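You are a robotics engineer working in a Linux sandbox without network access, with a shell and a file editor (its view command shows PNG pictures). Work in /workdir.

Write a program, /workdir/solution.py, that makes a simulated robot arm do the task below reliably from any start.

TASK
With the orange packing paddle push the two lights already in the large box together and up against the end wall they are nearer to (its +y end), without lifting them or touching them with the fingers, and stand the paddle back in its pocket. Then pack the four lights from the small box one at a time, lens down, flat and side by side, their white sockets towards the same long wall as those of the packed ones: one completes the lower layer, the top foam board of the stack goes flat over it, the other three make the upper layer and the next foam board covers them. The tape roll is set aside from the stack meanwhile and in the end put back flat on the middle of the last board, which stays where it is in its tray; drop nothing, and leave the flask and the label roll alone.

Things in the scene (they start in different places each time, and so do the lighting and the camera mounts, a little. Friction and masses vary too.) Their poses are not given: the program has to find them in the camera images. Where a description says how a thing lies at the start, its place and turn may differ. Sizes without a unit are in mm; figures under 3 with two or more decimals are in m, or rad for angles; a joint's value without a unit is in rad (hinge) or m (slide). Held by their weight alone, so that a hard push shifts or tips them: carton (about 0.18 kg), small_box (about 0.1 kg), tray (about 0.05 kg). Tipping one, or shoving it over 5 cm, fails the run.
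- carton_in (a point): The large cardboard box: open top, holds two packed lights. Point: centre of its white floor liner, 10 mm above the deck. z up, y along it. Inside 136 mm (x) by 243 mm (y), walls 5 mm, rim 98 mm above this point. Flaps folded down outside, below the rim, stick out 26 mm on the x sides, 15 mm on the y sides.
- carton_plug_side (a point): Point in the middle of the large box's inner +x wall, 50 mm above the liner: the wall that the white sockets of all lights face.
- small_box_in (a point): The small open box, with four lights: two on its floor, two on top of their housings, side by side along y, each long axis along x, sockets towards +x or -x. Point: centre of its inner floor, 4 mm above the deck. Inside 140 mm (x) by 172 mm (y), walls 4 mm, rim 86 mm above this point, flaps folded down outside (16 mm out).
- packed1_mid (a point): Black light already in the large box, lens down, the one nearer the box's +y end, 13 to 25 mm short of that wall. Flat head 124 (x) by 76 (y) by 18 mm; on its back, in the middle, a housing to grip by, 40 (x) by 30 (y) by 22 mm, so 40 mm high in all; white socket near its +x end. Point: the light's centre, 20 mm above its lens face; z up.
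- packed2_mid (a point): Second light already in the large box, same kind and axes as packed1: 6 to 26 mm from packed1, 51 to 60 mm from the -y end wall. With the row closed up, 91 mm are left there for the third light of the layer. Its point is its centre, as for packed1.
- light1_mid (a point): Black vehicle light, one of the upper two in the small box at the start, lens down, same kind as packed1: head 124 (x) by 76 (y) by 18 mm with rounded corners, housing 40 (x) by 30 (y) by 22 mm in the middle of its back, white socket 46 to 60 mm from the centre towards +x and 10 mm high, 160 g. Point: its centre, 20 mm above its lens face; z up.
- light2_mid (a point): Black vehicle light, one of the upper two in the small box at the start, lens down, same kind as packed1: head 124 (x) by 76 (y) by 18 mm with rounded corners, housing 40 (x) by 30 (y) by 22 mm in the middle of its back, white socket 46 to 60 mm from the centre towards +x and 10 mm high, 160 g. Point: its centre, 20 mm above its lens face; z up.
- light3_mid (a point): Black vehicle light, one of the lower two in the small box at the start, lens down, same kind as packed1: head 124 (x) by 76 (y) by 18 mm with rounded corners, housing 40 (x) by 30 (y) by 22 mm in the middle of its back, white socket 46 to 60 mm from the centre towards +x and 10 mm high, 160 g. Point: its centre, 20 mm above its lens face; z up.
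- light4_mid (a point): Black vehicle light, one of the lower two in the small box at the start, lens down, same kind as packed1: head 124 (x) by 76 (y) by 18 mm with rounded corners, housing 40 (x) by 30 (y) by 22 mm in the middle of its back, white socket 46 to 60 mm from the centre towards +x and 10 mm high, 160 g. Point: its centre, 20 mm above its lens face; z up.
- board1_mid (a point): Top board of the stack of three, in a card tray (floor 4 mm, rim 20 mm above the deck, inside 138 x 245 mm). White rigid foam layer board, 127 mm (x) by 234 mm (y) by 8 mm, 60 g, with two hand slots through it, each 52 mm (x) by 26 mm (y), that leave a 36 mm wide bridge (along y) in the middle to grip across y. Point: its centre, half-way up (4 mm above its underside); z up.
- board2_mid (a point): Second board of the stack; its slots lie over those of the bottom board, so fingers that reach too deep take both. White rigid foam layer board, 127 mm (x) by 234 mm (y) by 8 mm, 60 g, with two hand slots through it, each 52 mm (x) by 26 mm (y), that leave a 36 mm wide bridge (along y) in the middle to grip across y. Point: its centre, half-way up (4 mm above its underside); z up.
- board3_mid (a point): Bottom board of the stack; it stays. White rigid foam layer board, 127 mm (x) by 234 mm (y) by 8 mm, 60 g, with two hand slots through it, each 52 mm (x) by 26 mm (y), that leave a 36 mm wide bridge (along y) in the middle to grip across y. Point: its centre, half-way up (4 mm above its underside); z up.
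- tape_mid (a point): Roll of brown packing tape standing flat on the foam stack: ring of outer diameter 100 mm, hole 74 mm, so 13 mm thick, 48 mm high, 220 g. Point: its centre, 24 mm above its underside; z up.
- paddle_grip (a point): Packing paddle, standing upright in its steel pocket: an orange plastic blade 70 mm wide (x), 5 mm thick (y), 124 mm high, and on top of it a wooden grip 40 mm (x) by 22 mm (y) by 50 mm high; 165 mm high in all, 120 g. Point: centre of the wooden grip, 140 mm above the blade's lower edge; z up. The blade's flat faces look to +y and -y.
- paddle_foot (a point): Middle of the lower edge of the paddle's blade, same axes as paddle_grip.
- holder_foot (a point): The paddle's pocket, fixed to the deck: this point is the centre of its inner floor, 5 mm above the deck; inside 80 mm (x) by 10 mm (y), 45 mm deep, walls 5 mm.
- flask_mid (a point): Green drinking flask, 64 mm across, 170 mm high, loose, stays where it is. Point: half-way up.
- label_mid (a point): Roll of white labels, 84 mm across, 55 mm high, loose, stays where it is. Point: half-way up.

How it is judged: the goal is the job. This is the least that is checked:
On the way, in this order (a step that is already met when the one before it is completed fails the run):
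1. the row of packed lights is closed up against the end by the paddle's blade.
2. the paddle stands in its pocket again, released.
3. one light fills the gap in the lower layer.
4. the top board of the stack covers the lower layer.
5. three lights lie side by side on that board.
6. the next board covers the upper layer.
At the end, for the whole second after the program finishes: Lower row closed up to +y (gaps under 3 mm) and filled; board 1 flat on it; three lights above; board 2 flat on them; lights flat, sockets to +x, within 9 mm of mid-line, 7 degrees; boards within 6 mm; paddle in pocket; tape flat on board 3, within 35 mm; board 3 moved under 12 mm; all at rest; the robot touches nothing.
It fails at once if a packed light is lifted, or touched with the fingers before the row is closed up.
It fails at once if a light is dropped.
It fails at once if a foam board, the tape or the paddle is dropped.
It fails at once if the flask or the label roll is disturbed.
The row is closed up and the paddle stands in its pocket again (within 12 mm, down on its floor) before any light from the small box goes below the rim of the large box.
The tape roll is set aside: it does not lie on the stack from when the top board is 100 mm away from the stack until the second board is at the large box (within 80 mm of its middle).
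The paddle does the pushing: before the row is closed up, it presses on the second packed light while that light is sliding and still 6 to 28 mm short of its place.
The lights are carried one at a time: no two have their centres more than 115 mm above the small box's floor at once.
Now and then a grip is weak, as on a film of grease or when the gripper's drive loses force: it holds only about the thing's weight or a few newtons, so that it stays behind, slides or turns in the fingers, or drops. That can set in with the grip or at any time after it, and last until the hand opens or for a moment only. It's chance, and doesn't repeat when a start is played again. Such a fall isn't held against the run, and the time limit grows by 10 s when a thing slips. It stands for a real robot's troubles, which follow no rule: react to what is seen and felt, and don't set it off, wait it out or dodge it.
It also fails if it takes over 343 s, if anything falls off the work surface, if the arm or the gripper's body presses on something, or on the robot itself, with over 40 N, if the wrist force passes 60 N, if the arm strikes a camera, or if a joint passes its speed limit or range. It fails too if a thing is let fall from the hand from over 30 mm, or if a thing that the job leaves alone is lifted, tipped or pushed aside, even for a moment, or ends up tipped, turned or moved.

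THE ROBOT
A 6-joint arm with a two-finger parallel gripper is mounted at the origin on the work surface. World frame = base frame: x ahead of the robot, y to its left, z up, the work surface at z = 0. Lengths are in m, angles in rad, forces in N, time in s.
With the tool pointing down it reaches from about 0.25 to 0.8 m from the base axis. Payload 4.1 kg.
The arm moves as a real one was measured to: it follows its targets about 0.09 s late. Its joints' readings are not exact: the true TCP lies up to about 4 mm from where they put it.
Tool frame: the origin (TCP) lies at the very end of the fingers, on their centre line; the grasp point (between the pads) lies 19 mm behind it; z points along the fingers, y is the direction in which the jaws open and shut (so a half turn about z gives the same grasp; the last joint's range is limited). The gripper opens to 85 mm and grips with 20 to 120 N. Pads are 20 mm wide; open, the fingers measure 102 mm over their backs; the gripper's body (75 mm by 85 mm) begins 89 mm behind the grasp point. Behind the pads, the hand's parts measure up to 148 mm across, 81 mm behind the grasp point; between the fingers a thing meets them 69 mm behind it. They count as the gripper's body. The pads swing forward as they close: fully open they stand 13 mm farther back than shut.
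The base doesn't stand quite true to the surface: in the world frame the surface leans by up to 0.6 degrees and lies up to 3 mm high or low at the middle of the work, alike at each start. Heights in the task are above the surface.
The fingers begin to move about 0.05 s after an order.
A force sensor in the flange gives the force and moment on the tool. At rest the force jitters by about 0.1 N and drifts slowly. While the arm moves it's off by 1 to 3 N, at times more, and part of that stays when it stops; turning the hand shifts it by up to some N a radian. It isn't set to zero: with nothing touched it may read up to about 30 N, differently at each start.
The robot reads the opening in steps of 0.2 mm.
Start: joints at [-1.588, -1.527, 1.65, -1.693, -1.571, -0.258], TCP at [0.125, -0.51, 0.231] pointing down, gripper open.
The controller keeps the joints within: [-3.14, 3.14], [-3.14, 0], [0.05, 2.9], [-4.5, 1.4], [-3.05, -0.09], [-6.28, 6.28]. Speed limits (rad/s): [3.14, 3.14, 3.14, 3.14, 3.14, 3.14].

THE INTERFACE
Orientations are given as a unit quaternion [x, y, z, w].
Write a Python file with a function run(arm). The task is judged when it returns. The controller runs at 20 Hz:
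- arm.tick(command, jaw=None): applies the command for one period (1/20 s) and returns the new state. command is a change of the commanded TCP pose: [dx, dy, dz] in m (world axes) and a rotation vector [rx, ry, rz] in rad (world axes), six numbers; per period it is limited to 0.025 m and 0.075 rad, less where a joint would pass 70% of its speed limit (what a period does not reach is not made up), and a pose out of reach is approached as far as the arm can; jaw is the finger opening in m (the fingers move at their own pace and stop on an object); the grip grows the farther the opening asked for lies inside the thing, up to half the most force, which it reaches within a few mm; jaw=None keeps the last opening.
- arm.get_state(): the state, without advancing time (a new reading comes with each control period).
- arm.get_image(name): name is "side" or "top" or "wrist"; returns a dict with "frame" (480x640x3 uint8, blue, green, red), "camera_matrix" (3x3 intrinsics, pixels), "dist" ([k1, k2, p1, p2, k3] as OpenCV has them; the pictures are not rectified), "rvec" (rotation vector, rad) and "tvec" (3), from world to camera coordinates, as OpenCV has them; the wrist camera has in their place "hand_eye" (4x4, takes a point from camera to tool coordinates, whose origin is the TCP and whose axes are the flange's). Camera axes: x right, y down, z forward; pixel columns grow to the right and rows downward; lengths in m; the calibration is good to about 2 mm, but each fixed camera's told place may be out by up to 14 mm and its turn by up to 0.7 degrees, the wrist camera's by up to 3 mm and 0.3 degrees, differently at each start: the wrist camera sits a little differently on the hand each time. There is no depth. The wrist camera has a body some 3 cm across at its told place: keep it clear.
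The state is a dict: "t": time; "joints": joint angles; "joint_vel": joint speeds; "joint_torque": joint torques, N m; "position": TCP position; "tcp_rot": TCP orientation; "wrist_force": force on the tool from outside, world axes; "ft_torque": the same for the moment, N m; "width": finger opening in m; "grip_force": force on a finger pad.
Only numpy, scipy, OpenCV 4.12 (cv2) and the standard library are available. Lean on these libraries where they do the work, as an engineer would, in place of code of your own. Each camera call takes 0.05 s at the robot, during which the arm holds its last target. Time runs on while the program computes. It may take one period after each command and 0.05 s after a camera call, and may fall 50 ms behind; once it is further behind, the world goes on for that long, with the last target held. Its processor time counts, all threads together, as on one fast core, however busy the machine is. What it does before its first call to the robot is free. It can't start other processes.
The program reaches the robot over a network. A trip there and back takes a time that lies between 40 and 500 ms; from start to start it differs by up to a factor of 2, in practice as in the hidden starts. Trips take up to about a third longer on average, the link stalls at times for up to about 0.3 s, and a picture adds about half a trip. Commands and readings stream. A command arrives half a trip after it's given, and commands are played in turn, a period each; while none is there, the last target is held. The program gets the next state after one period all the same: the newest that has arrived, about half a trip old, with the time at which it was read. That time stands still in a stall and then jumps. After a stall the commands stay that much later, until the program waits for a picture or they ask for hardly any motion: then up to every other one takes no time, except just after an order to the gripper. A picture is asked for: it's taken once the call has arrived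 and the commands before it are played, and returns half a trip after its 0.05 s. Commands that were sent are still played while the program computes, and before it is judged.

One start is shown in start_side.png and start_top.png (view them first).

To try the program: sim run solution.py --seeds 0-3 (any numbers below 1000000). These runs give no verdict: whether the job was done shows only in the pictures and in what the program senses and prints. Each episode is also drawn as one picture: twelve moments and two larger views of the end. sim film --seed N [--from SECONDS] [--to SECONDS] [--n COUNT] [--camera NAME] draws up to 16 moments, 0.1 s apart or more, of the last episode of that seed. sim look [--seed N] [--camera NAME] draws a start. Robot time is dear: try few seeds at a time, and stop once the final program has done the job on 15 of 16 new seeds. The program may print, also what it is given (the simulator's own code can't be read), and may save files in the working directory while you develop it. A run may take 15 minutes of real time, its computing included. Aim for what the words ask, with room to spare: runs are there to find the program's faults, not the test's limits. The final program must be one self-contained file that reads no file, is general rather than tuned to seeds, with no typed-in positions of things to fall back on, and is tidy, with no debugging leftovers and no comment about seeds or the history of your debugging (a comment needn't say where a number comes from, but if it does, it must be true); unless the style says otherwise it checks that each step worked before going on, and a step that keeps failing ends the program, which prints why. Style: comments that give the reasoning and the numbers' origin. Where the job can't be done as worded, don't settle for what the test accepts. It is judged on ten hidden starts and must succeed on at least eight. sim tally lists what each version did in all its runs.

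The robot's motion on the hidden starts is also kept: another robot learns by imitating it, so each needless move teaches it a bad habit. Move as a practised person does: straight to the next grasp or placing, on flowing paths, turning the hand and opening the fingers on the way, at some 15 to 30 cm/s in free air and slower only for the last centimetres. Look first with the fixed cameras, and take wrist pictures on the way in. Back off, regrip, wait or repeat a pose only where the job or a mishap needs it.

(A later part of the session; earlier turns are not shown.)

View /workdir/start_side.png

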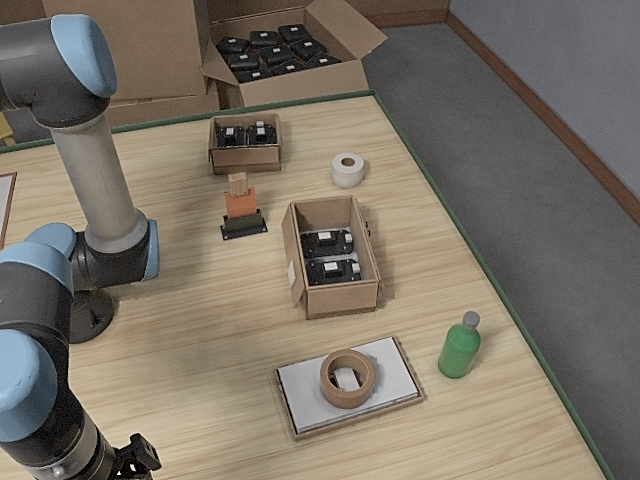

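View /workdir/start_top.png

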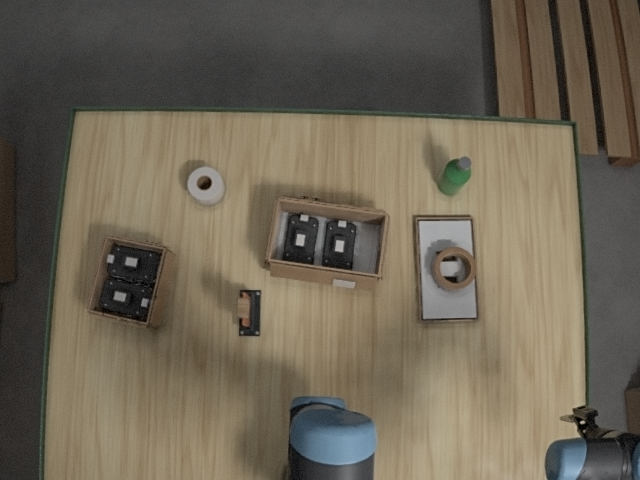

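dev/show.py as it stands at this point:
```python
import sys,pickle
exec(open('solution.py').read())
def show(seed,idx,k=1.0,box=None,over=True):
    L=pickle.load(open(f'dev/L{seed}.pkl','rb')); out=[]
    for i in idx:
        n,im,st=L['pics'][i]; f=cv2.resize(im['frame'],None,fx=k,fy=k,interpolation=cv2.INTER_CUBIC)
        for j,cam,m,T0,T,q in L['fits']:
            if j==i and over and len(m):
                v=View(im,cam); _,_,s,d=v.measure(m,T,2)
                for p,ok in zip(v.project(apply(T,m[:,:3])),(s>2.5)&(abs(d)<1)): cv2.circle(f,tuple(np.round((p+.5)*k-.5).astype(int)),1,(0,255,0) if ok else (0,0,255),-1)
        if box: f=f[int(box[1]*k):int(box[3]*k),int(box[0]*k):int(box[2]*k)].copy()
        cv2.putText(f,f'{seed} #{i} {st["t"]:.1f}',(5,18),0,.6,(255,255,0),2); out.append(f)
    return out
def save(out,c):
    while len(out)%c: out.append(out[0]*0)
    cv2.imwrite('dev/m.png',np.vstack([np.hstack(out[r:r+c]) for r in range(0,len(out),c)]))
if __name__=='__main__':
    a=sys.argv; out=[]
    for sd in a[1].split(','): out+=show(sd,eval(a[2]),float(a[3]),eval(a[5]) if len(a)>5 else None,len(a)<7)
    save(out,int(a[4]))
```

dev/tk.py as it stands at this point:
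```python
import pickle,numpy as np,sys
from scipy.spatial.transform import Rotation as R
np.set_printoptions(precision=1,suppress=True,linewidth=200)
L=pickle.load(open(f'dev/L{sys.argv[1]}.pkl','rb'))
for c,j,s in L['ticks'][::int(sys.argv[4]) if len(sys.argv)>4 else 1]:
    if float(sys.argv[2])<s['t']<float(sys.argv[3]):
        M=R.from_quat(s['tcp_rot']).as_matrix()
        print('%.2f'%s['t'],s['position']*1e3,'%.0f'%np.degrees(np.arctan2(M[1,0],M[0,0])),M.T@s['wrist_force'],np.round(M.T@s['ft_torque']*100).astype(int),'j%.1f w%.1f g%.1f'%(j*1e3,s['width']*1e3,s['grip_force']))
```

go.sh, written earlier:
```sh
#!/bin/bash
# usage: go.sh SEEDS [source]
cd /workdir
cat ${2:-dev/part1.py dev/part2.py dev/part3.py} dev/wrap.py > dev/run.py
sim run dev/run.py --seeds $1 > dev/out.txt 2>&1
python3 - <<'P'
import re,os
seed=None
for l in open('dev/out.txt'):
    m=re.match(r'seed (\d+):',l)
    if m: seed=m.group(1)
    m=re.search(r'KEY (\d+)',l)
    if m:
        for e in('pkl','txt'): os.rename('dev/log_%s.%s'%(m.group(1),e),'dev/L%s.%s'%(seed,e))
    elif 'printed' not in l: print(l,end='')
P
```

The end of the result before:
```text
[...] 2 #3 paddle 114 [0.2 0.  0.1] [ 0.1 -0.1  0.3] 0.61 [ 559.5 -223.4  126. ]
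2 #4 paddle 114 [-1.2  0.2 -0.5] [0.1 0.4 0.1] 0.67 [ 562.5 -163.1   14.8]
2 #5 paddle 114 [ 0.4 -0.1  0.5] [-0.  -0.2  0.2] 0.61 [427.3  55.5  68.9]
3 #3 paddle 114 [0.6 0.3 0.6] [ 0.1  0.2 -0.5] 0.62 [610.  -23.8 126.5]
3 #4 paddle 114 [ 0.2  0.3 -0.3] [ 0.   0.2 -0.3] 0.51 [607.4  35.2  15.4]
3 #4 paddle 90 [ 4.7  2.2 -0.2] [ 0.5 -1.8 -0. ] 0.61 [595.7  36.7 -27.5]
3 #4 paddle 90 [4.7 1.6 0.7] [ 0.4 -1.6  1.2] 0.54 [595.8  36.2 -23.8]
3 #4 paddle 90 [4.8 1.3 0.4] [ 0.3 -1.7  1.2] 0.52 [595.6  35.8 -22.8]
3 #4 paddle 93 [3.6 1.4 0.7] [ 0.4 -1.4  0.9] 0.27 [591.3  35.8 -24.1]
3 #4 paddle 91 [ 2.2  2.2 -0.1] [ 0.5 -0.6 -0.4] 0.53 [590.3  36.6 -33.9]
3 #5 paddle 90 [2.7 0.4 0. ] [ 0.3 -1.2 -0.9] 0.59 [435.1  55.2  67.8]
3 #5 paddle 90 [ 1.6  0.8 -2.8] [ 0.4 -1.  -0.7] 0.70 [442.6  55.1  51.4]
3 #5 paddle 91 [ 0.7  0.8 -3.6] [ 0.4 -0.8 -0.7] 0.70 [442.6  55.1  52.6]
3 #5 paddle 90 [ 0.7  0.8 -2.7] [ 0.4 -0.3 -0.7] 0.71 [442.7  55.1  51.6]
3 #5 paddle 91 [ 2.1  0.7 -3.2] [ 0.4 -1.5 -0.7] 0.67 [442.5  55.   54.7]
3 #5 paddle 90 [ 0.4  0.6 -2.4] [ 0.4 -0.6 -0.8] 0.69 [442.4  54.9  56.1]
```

```bash
cd /workdir && python3 dev/show.py 0,2,3 "[3,4,5]" 2 3 "(160,190,480,480)" x
```

View /workdir/dev/m.png

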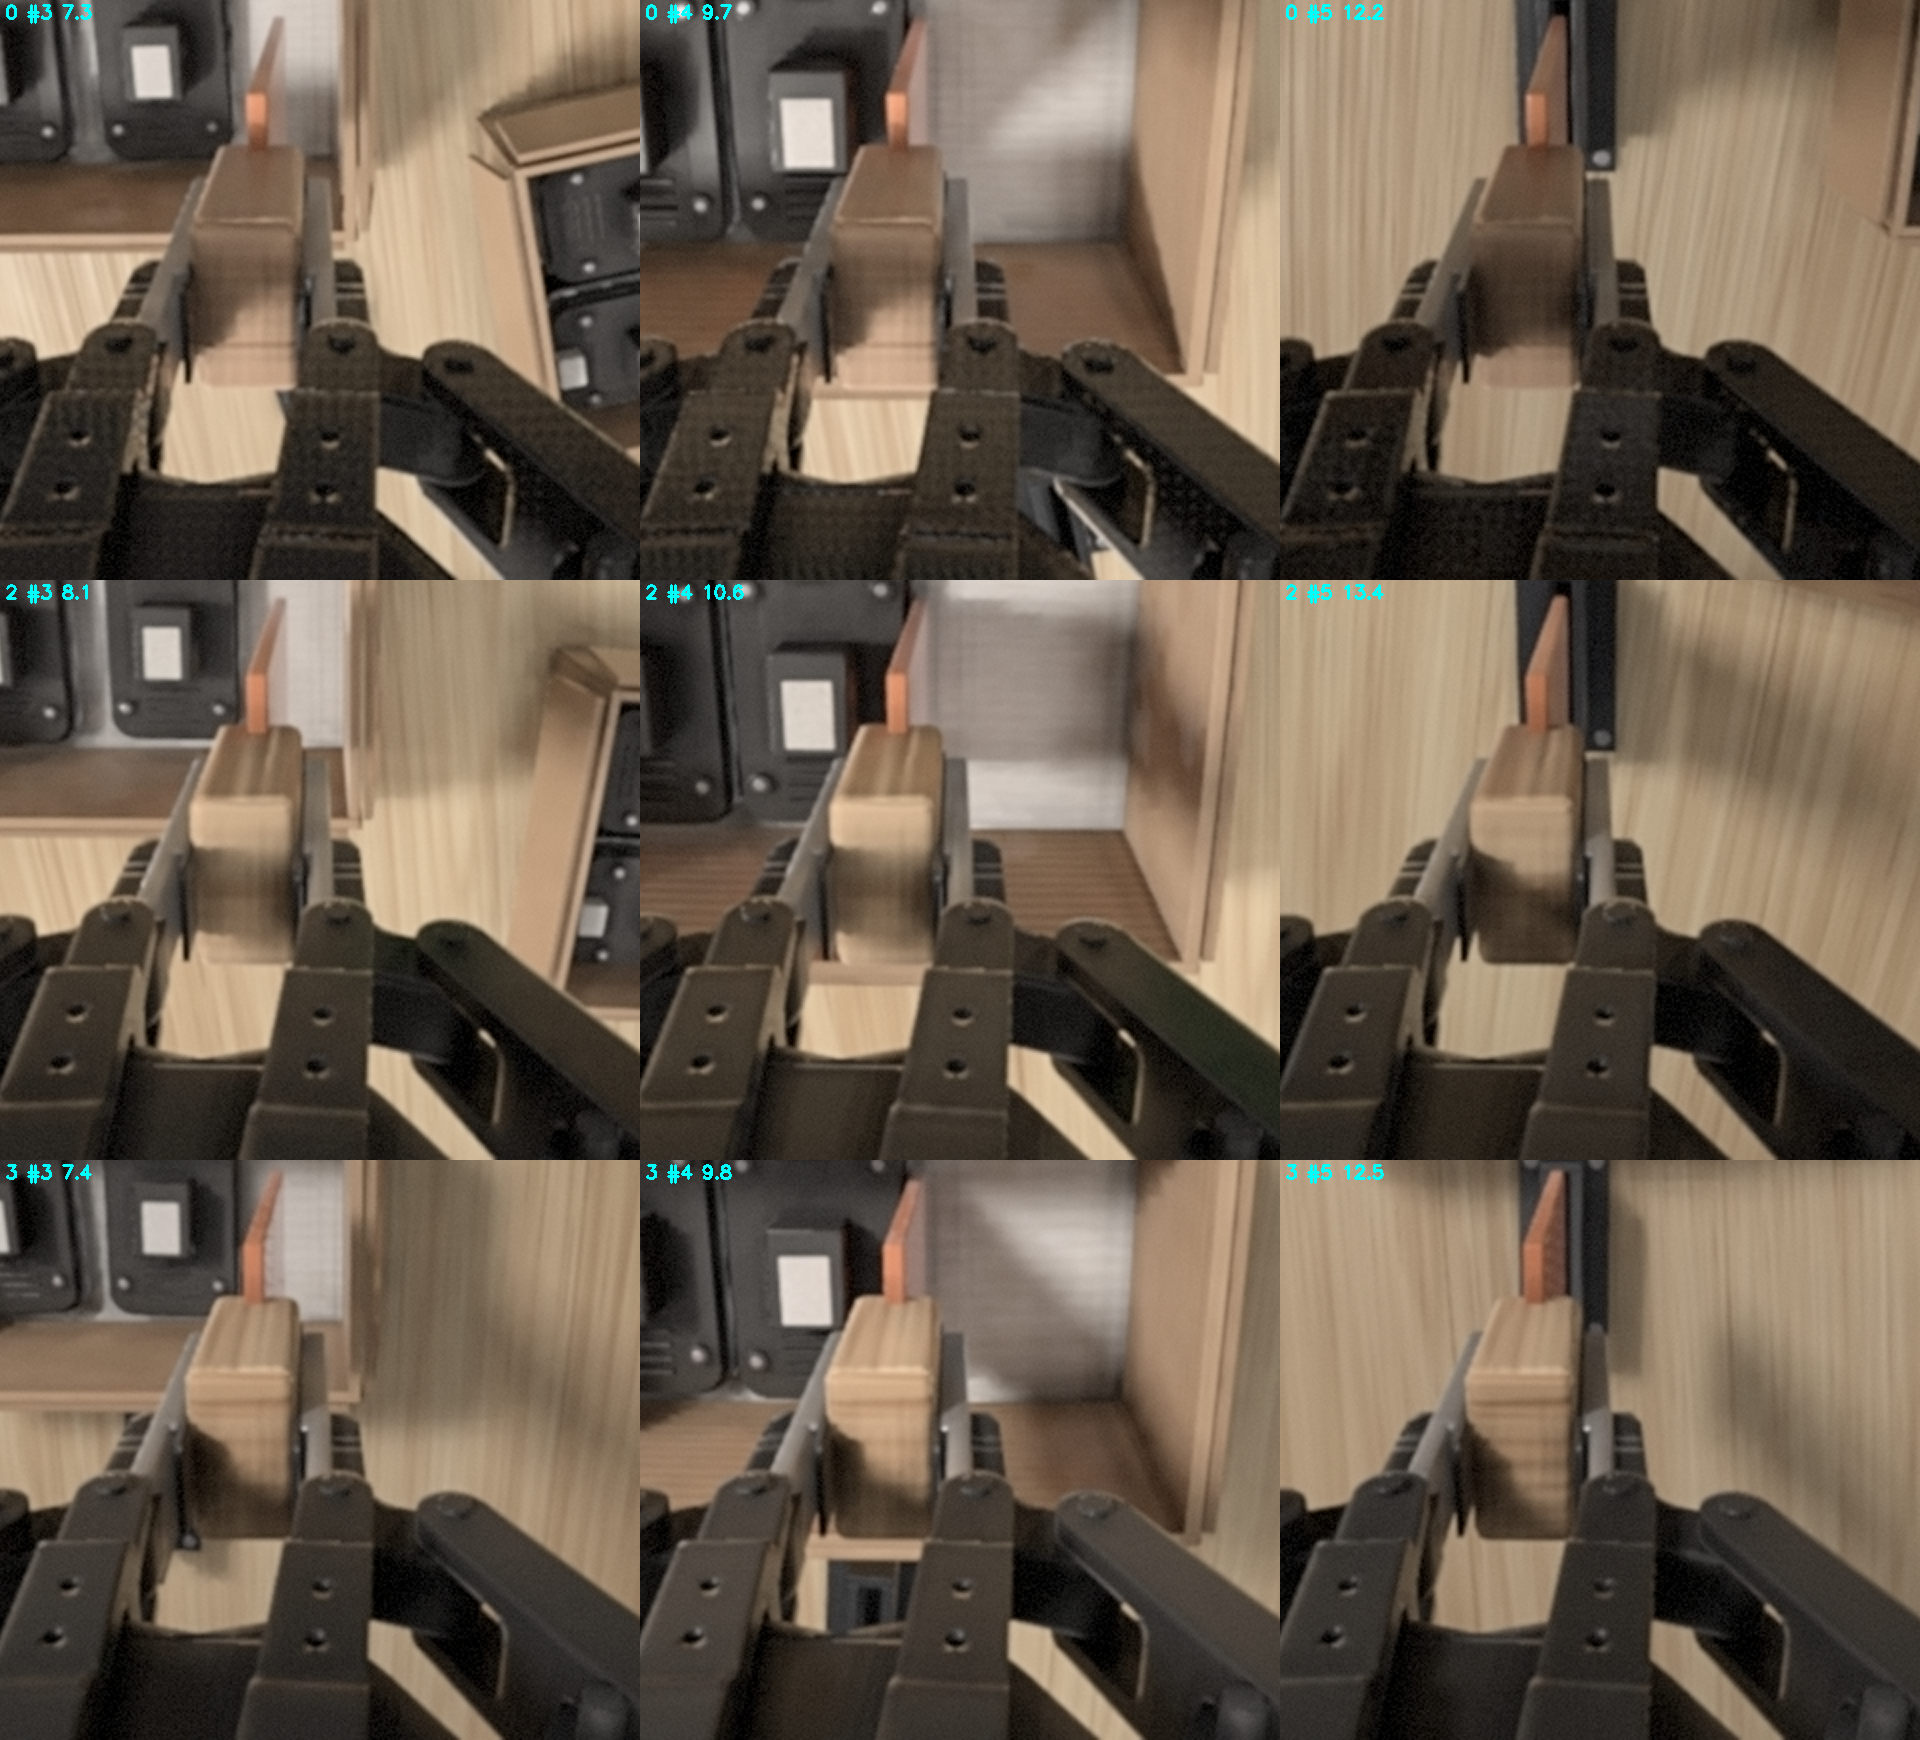

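```bash
cd /workdir && cat > dev/x1.py <<'E'

def _xrun(self):
    hand, scene = self.hand, self.scene
    _LOG['truth'] = []
    def sample(kind, T, offs, lift):
        for dx, dz, pitch in offs:
            g = self.grasp
            c = 19 if kind is A_PADDLE else 4
            tool = T @ g.tool @ shift(dx, 0, -dz - c) @ rigid([0,0,0],[0,pitch*DEG,0]) @ shift(z=c)
            q = self.aim(tool)
            hand.jaw = g.opening
            hand.follow([q], NEAR_SPEED, landing=4)
            hand.squeeze(g.width)
            hand.follow([with_z(hand.q, hand.q[2] + lift*MM)], take_off=8)
            v = hand.picture()
            _LOG['truth'].append((len(_LOG['pics'])-1, kind.name, (dx,dz,pitch), inv(hand_pose(q) @ shift(z=-0.6)) @ T, inv(g.tool), hand.measured(), hand.mount, hand.width(), hand.grip_force()))
            print(kind.name, dx, dz, pitch, hand.width(), hand.grip_force())
            hand.jaw = g.width - g.light_squeeze
            hand.follow([with_z(q, q[2] + 1.0*MM)], landing=2.5)
            hand.move_jaw(g.width + 12)
    def look(kind, T, see):
        self.kind = kind
        self.grasp = self.choose_grasp(T, None)
        hover = self.above(drawn_back(self.aim(T @ self.grasp.tool), 45), 25, 25)
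        T2 = see(self.fly(hover, self.grasp.opening), T)
        self.rest = T2
        return T2
    T = look(A_PADDLE, scene.pocket, self.see_pocket)
    sample(A_PADDLE, T, [(0,0,0),(0,8,0),(0,16,0),(0,25,0),(0,35,0),(0,44,0),(0,4,10),(0,4,-10),(5,20,6),(-5,20,-6),(0,12,20),(0,12,-20)], 50)
    T = look(A_LIGHT, scene.loose[0], A_LIGHT.find_near)
    sample(A_LIGHT, T, [(0,0,0),(0,5,0),(0,11,0),(0,3,8),(0,3,-8),(3,8,15),(-3,8,-15)], 12)
    def see(view, e):
        tape = view.search(view.visible(TAPE, e), e, 20)
        beside = 1 - view.outline(apply(tape, A_TAPE.hulls()[0]))
        board, quality = view.locate(BOARD, scene.stack @ shift(z=16), FIRST_SIGHT, 15, 3, beside)
        scene.stack = level(board) @ shift(z=-16)
        return level(A_TAPE.find_near(view, at_height(tape, scene.stack[2, 3] + 24 * MM)))
    T = look(A_TAPE, scene.tape, see)
    sample(A_TAPE, T, [(0,0,0),(0,6,0),(0,13,0),(0,20,0),(0,3,10),(0,3,-10),(0,10,20),(0,10,-20)], 30)
Job.run = _xrun
E
dev/go.sh 10-11 dev/x1.py; cat dev/L10.txt dev/L11.txt
```

```text
seed 10: ran (24.99 s, 0.2 s of it while the program computed)
  peaks (forces smoothed over 0.04 s; joint_speed as a share of its limit): {'wrist_N': 15.68, 'joint_speed': 0.29}
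seed 11: ran (75.39 s, 0.16 s of it while the program computed)
  peaks (forces smoothed over 0.04 s; joint_speed as a share of its limit): {'wrist_N': 37.31, 'joint_speed': 0.24}
seed 10 drawn, picture: /workdir/pics/film_38_10.png
seed 11 drawn, picture: /workdir/pics/film_38_11.png
2 run
   6.7 #3 paddle 0 0 0 20.559 58.64896237850189
   9.9 #4 paddle 0 8 0 21.252 25.133871138095856
  13.0 #5 paddle 0 16 0 19.404 58.91269862651825
  16.3 #6 paddle 0 25 0 18.711000000000002 59.84516143798828
  19.5 #7 paddle 0 35 0 17.787 60.72027325630188
  22.7 #8 paddle 0 44 0 12.012 0.0
  23.6 #8 stopped: the hand met something
   5.6 #3 paddle 0 0 0 20.559 58.64934504032135
   8.6 #4 paddle 0 8 0 21.021 30.389315485954285
  11.7 #5 paddle 0 16 0 19.634999999999998 59.0179306268692
  14.9 #6 paddle 0 25 0 18.711000000000002 59.90743339061737
  18.1 #7 paddle 0 35 0 17.787 60.77362418174744
  21.3 #8 paddle 0 44 0 16.863 61.149339359253645
  24.7 #9 paddle 0 4 10 20.328 59.09354031085968
  28.4 #10 paddle 0 4 -10 20.328 58.841766715049744
  32.0 #11 paddle 5 20 6 19.173 58.81758213043213
  35.5 #12 paddle -5 20 -6 20.328 33.870402574539185
  39.4 #13 paddle 0 12 20 19.866 59.36471343040466
  43.7 #14 paddle 0 12 -20 19.866 59.176949858665466
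  50.1 #16 light 0 0 0 36.267 60.508246421813965
  52.3 #17 light 0 5 0 35.805 60.429439544677734
  54.6 #18 light 0 11 0 35.111999999999995 60.83261780440807
  57.2 #19 light 0 3 8 36.036 60.941382654164045
  60.0 #20 light 0 3 -8 36.036 60.58127608835207
  63.0 #21 light 3 8 15 35.574 60.99331308156252
  66.5 #22 light -3 8 -15 35.574 60.240983963012695
  73.3 #24 tape 0 0 0 7.854 63.55826603582955
  74.0 #24 stopped: the hand met something
```

```bash
cd /workdir && python3 dev/tk.py 10 7.8 11.2; echo; python3 dev/tk.py 11 71.0 75; python3 dev/show.py 11 "[3,4,5,6,7,8,9,10,11,12,13,14]" 1.5 4 "(160,130,480,480)" x
```

View /workdir/dev/m.png

```text
7.81 [415.4 159.3 120. ] -6 [  3.7 -26.4 -15. ] [-95 -45  53] j34.0 w21.9 g5.9
7.86 [415.5 159.4 120. ] -6 [  3.6 -26.  -16.5] [-96 -44  53] j34.0 w28.6 g0.0
7.91 [415.5 159.4 120. ] -6 [  3.5 -26.  -16.5] [-97 -45  54] j34.0 w33.7 g0.0
7.96 [415.5 159.4 120. ] -6 [  3.5 -26.1 -16.4] [-97 -45  53] j56.0 w34.0 g0.0
8.01 [415.5 159.4 120. ] -6 [  3.3 -26.1 -16.3] [-96 -45  53] j56.0 w34.0 g0.0
8.06 [415.5 159.4 120. ] -6 [  3.2 -25.9 -16.4] [-96 -44  53] j56.0 w34.0 g0.0
8.10 [415.5 159.4 120. ] -6 [  3.6 -26.2 -15.9] [-96 -44  52] j56.0 w34.0 g0.0
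8.15 [415.4 159.4 120.6] -6 [  3.2 -26.9 -16. ] [-96 -43  54] j56.0 w40.0 g0.0
8.22 [415.5 159.4 122.2] -6 [  2.3 -26.1 -16.1] [-95 -43  53] j56.0 w49.9 g0.0
8.26 [415.5 159.4 123.4] -6 [  3.1 -26.4 -16.5] [-94 -43  54] j56.0 w55.2 g0.0
8.31 [415.5 159.4 124.8] -6 [  3.5 -26.  -17.1] [-95 -44  53] j50.0 w55.9 g0.0
8.36 [415.6 159.4 125.8] -6 [  3.2 -26.4 -16.4] [-94 -44  53] j44.0 w55.9 g0.0
8.41 [415.6 159.4 126.5] -6 [  3.  -26.2 -15.9] [-95 -44  53] j38.0 w55.9 g0.0
8.46 [415.6 159.4 126.8] -6 [  3.9 -26.2 -15.8] [-96 -43  53] j32.0 w55.4 g0.0
8.51 [415.6 159.4 127. ] -6 [  3.8 -26.3 -15.6] [-94 -43  54] j26.0 w49.9 g0.0
8.56 [415.6 159.4 127. ] -6 [  3.3 -26.2 -15.7] [-94 -43  53] j22.0 w43.9 g0.0
8.61 [415.5 159.4 127. ] -6 [  3.6 -26.2 -16. ] [-94 -42  52] j22.0 w37.9 g0.0
8.66 [415.5 159.4 127. ] -6 [  3.5 -26.1 -15.9] [-95 -44  52] j20.0 w31.9 g0.0
8.71 [415.5 159.4 127. ] -6 [  3.7 -26.5 -15.6] [-95 -44  53] j18.0 w25.9 g0.0
8.76 [415.5 159.4 127. ] -6 [  3.3 -25.1 -15.7] [-111  -43   53] j12.0 w22.2 g0.0
8.81 [415.5 159.4 127.1] -6 [  2.6 -25.7 -19.9] [-103  -57   54] j12.0 w21.5 g12.3
8.86 [415.5 159.4 127.3] -6 [  3.4 -26.1 -18.6] [-95 -42  54] j12.0 w20.3 g49.7
8.91 [415.5 159.4 127.5] -6 [  3.  -25.9 -14.6] [-93 -43  53] j12.0 w20.1 g59.4
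8.96 [415.5 159.4 127.5] -6 [  3.3 -26.1 -14.7] [-94 -43  53] j12.0 w20.1 g59.4
9.01 [415.5 159.4 127.5] -6 [  3.4 -26.3 -14.6] [-94 -42  53] j12.0 w20.1 g59.4
9.06 [415.4 159.4 127.5] -6 [  3.5 -26.1 -14.5] [-95 -44  52] j12.0 w20.1 g59.4
9.11 [415.4 159.4 127.5] -6 [  3.5 -26.  -14.7] [-95 -43  52] j12.0 w20.1 g59.4
9.16 [415.4 159.4 127.6] -6 [  3.5 -26.2 -14.4] [-95 -44  53] j12.0 w20.1 g59.4
9.21 [415.4 159.3 128.2] -6 [  3.2 -26.  -14. ] [-94 -43  52] j12.0 w20.1 g59.4
9.26 [415.4 159.3 129.5] -6 [  3.3 -25.4 -14. ] [-93 -42  53] j12.0 w20.1 g59.4
9.31 [415.3 159.3 131.5] -6 [  3.1 -25.8 -12.8] [-92 -42  53] j12.0 w20.1 g59.4
9.36 [415.3 159.3 134.6] -6 [  3.2 -25.6 -13.5] [-94 -43  52] j12.0 w20.1 g59.4
9.41 [415.3 159.3 139.1] -6 [  2.4 -25.4 -13.7] [-94 -42  53] j12.0 w20.1 g59.4
9.45 [415.3 159.3 144. ] -6 [  3.3 -25.4 -12.4] [-94 -42  54] j12.0 w20.1 g59.4
9.51 [415.4 159.3 152.2] -6 [  3.2 -25.4 -14. ] [-94 -40  53] j12.0 w20.1 g59.4
9.56 [415.5 159.4 159.5] -6 [  2.6 -26.6 -14.3] [-93 -40  53] j12.0 w20.1 g59.4
9.61 [415.6 159.4 166.1] -6 [  3.1 -26.8 -15.1] [-94 -41  54] j12.0 w20.1 g59.7
9.66 [415.7 159.4 171.2] -6 [  3.5 -26.8 -15.3] [-92 -43  53] j12.0 w20.6 g48.1
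9.71 [415.7 159.4 174.6] -6 [  3.1 -25.9 -15.1] [-94 -43  54] j12.0 w21.0 g27.7
9.94 [415.5 159.4 177.5] -6 [  3.2 -26.2 -14.5] [-94 -42  53] j21.3 w21.3 g25.1
9.99 [415.5 159.4 177.5] -6 [  3.1 -26.  -14.4] [-95 -42  53] j21.3 w21.3 g25.1
10.03 [415.5 159.4 177.3] -6 [  3.  -26.  -14.9] [-94 -42  54] j21.3 w21.3 g25.1
10.09 [415.6 159.4 176. ] -6 [  2.5 -25.8 -15.3] [-96 -42  53] j21.3 w21.3 g20.4
10.15 [415.6 159.4 173.1] -6 [  3.3 -25.7 -16.2] [-95 -43  54] j21.3 w21.5 g19.0
10.19 [415.7 159.4 169.7] -6 [  3.4 -26.  -16. ] [-96 -44  54] j21.3 w21.5 g19.0
10.24 [415.6 159.4 164.9] -6 [  2.7 -24.8 -15.4] [-97 -45  53] j21.3 w21.5 g19.0
10.29 [415.5 159.4 159.8] -6 [  3.  -26.2 -15.8] [-96 -46  52] j21.3 w21.5 g19.0
10.34 [415.4 159.4 154.9] -6 [  3.5 -26.4 -14.5] [-96 -44  53] j21.3 w21.5 g19.0
10.39 [415.4 159.4 150.6] -6 [  4.9 -26.1 -15. ] [-98 -46  54] j21.3 w21.5 g19.0
10.44 [415.4 159.3 146.7] -6 [  4.1 -25.  -14.4] [-96 -44  54] j21.3 w21.5 g19.0
10.49 [415.4 159.3 143.3] -6 [  4.4 -25.5 -14.8] [-96 -44  53] j21.3 w21.5 g19.0
10.54 [415.4 159.3 140.3] -6 [  3.7 -25.4 -14.5] [-95 -44  51] j21.3 w21.5 g19.0
10.59 [415.4 159.4 137.8] -6 [  3.3 -26.4 -14.6] [-97 -46  52] j21.3 w21.5 g19.0
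10.64 [415.4 159.4 135.4] -6 [  3.2 -26.1 -15. ] [-96 -45  53] j21.3 w21.5 g19.0
10.69 [415.4 159.3 133.4] -6 [  2.8 -25.9 -14.6] [-95 -44  52] j21.3 w21.5 g19.0
10.74 [415.4 159.3 131.6] -6 [  3.6 -26.  -15.7] [-96 -44  53] j21.3 w21.5 g19.0
10.79 [415.4 159.3 130.2] -6 [  3.3 -26.1 -15.8] [-98 -46  53] j21.3 w21.5 g19.0
10.84 [415.4 159.3 129.1] -6 [  3.3 -25.7 -14.7] [-96 -46  52] j34.0 w21.5 g19.0
10.89 [415.4 159.3 128.4] -6 [  3.2 -26.1 -15.2] [-97 -46  53] j34.0 w21.5 g19.0
10.94 [415.4 159.3 128. ] -6 [  3.1 -26.2 -15.4] [-97 -46  54] j34.0 w21.9 g5.1
10.99 [415.5 159.4 128. ] -6 [  3.4 -26.1 -17. ] [-97 -45  53] j34.0 w28.6 g0.0
11.04 [415.5 159.4 128. ] -6 [  2.9 -26.1 -16.6] [-96 -45  54] j34.0 w33.7 g0.0
11.09 [415.5 159.4 128. ] -6 [  3.1 -26.1 -17. ] [-96 -46  53] j56.0 w34.0 g0.0
11.14 [415.5 159.4 128. ] -6 [  3.2 -26.2 -16.6] [-97 -45  53] j56.0 w34.0 g0.0
11.19 [415.5 159.4 128.1] -6 [  3.3 -25.9 -16.3] [-97 -46  53] j56.0 w34.6 g0.0

71.09 [ 449.5 -289.   118. ] -1 [-10.8  -8.5   8.7] [ -6  -5 -12] j38.0 w38.1 g0.0
71.14 [ 449.5 -289.   118. ] -1 [-11.   -8.4   8.9] [ -6  -4 -12] j38.0 w38.1 g0.0
71.19 [ 449.6 -289.   117.6] -1 [-10.8  -8.2   8.3] [ -6  -3 -13] j38.0 w38.1 g0.0
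71.24 [ 449.6 -288.9  116. ] -1 [-11.5  -8.3   8.2] [ -5  -6 -12] j38.0 w38.1 g0.0
71.29 [ 449.7 -288.8  113.1] -1 [-11.5  -8.8   8. ] [ -7  -4 -13] j38.0 w38.1 g0.0
71.34 [ 449.7 -288.6  108.4] -1 [-12.4  -9.5   7.9] [ -6  -5 -12] j38.0 w38.1 g0.0
71.38 [ 449.8 -288.3  103.4] -1 [-11.6  -8.7   8.1] [ -7  -3 -12] j38.0 w38.1 g0.0
71.44 [ 449.8 -287.8   95. ] -1 [-11.7  -8.4   7.6] [ -6  -4 -13] j38.0 w38.1 g0.0
71.49 [ 449.8 -287.3   87.4] -1 [-10.7  -8.8   8.3] [ -8  -2 -12] j38.0 w38.1 g0.0
71.53 [ 449.7 -286.9   81.6] -1 [-10.   -8.9   8.4] [ -5  -5 -13] j38.0 w38.1 g0.0
71.59 [ 449.7 -286.5   74.3] -1 [-10.3  -8.3   8.2] [ -6  -4 -12] j38.0 w38.1 g0.0
71.64 [ 449.7 -286.1   68.5] -1 [-11.5  -8.2   8.2] [ -6  -3 -12] j38.0 w38.1 g0.0
71.68 [ 449.7 -285.8   64.4] -1 [-12.1  -8.7   8.4] [ -6  -4 -12] j38.0 w38.1 g0.0
71.74 [ 449.8 -285.6   59.7] -1 [-11.   -8.    8.2] [ -5  -4 -12] j38.0 w38.1 g0.0
71.79 [ 449.8 -285.4   56.5] -1 [-11.3  -8.4   8.5] [ -7  -3 -12] j38.0 w38.1 g0.0
71.84 [ 449.8 -285.2   53.8] -1 [-11.1  -8.9   9.5] [ -6  -4 -12] j38.0 w38.1 g0.0
71.89 [ 449.9 -285.1   51.6] -1 [-10.9  -8.2   9.3] [ -7  -4 -12] j38.0 w38.1 g0.0
71.94 [ 449.9 -285.    49.9] -1 [-10.8  -8.9   9.2] [ -6  -3 -13] j38.0 w38.1 g0.0
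71.99 [ 449.8 -284.9   48.7] -1 [-10.7  -8.7   8.6] [ -6  -4 -12] j32.0 w38.1 g0.0
72.04 [ 449.9 -284.9   48.1] -1 [-10.9  -8.7   9.3] [ -6  -4 -12] j26.0 w38.1 g0.0
72.09 [ 449.9 -284.9   47.7] -1 [-10.7  -8.4   8.8] [ -6  -5 -13] j20.0 w36.5 g0.0
72.14 [ 449.9 -284.9   47.6] -1 [-10.8  -8.2   8.8] [ -6  -3 -13] j14.0 w30.7 g0.0
72.19 [ 449.9 -284.9   47.6] -1 [-11.2  -8.3   8.5] [ -6  -4 -12] j14.0 w24.9 g0.0
72.24 [ 449.9 -284.9   47.6] -1 [-10.9  -8.3   8.4] [ -6  -5 -12] j12.0 w18.9 g0.0
72.29 [ 449.9 -284.9   47.6] -1 [-11.4  -7.    8.8] [-43  -5 -14] j10.0 w14.3 g1.4
72.34 [ 449.9 -284.9   47.8] -1 [-9.8 -8.5  9.4] [-18  31 -23] j4.0 w12.9 g13.7
72.39 [ 449.9 -284.9   47.9] -1 [-10.2  -8.7   9.6] [-15  16 -20] j4.0 w11.3 g34.0
72.44 [ 449.9 -284.9   48.1] -1 [-10.3  -8.5   9.3] [-18  21 -19] j4.0 w9.7 g58.7
72.49 [ 450.  -285.    48.2] -1 [-10.7  -8.3   9.6] [-21   5 -15] j4.0 w9.7 g57.1
72.54 [ 449.9 -285.    48.2] -1 [-11.   -8.1   9.6] [-20   3 -16] j4.0 w9.7 g57.1
72.59 [ 449.9 -284.9   48.2] -1 [-10.7  -8.1   9.3] [-19   0 -15] j4.0 w9.7 g57.1
72.64 [ 449.9 -284.9   48.2] -1 [-10.7  -8.3   9.4] [-18   0 -14] j4.0 w9.7 g57.1
72.69 [ 449.8 -284.9   48.4] -1 [-10.6  -8.   10.7] [-15   0 -15] j4.0 w9.7 g57.1
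72.74 [ 449.8 -284.8   49. ] -1 [-10.8  -8.8  12.4] [  9  -6 -13] j4.0 w9.7 g57.2
72.79 [ 449.7 -284.7   50.5] -1 [-10.6  -9.1  12.3] [  6  -5 -12] j4.0 w9.7 g57.2
72.84 [ 449.7 -284.7   53. ] -1 [-10.5  -8.4  11.5] [  8  -2 -14] j4.0 w9.2 g43.3
72.89 [ 449.7 -284.6   56.7] -1 [-11.2  -8.3  13.8] [ -2  -4 -13] j4.0 w7.9 g62.9
72.94 [ 449.7 -284.6   61.5] -1 [-11.5  -7.7  13.3] [  5  -4 -12] j4.0 w7.9 g63.5
72.99 [ 449.8 -284.7   66.9] -1 [-11.   -7.5  11.7] [  3  -4 -12] j4.0 w7.9 g63.5
73.03 [ 449.9 -284.8   71. ] -1 [-10.   -8.3  11.9] [  3  -4 -13] j4.0 w7.9 g63.6
73.09 [ 449.9 -284.9   75.2] -1 [-10.3  -8.9  11.3] [  3  -4 -12] j4.0 w7.9 g63.6
73.14 [ 450.  -284.9   77.1] -1 [-10.6  -8.6  11.5] [  3  -5 -13] j4.0 w7.9 g63.6
73.37 [ 449.8 -284.8   78. ] -1 [-10.8  -8.3  12.4] [  5  -5 -12] j10.9 w7.9 g63.6
73.42 [ 449.8 -284.8   78. ] -1 [-11.2  -8.7  12.1] [  6  -7 -12] j10.9 w7.9 g63.6
73.46 [ 449.8 -284.8   77.6] -1 [-10.5  -8.4  11.6] [  1  -2 -13] j10.9 w10.2 g30.9
73.52 [ 449.9 -284.8   76.1] -1 [-11.   -8.   11.4] [  5  -5 -12] j10.9 w10.9 g17.4
73.56 [ 449.8 -284.8   74.2] -1 [-11.6  -8.   11. ] [  6  -5 -12] j10.9 w10.9 g17.2
73.62 [ 449.9 -284.8   70.8] -1 [-11.   -8.7  11.4] [  4  -4 -13] j10.9 w10.9 g17.2
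73.67 [ 449.8 -284.8   67.4] -1 [-10.3  -8.2  11.7] [  5  -5 -12] j10.9 w10.9 g17.2
73.72 [ 449.8 -284.7   64.2] -1 [-11.3  -8.8  11.2] [  5  -5 -13] j10.9 w10.9 g17.2
73.77 [ 449.8 -284.7   61.3] -1 [-11.1  -9.   11.1] [  6  -4 -13] j10.9 w10.9 g17.2
73.82 [ 449.7 -284.7   58.8] -1 [-10.1  -8.4  12.1] [  5  -5 -12] j10.9 w10.9 g17.2
73.87 [ 449.8 -284.7   56.5] -1 [-10.1  -8.2  11.2] [  5  -4 -13] j10.9 w10.9 g17.2
73.92 [ 449.8 -284.7   54.5] -1 [-11.3  -9.1   9.7] [  1 -10 -12] j10.9 w10.9 g17.4
73.97 [ 450.1 -285.1   53.3] -1 [-14.9 -13.3 -18.7] [ 110 -120   -6] j10.9 w11.1 g20.0
74.02 [ 450.8 -285.7   53.1] -1 [-16.7 -15.3 -32.5] [ 182 -178    0] j10.9 w11.1 g21.2
```

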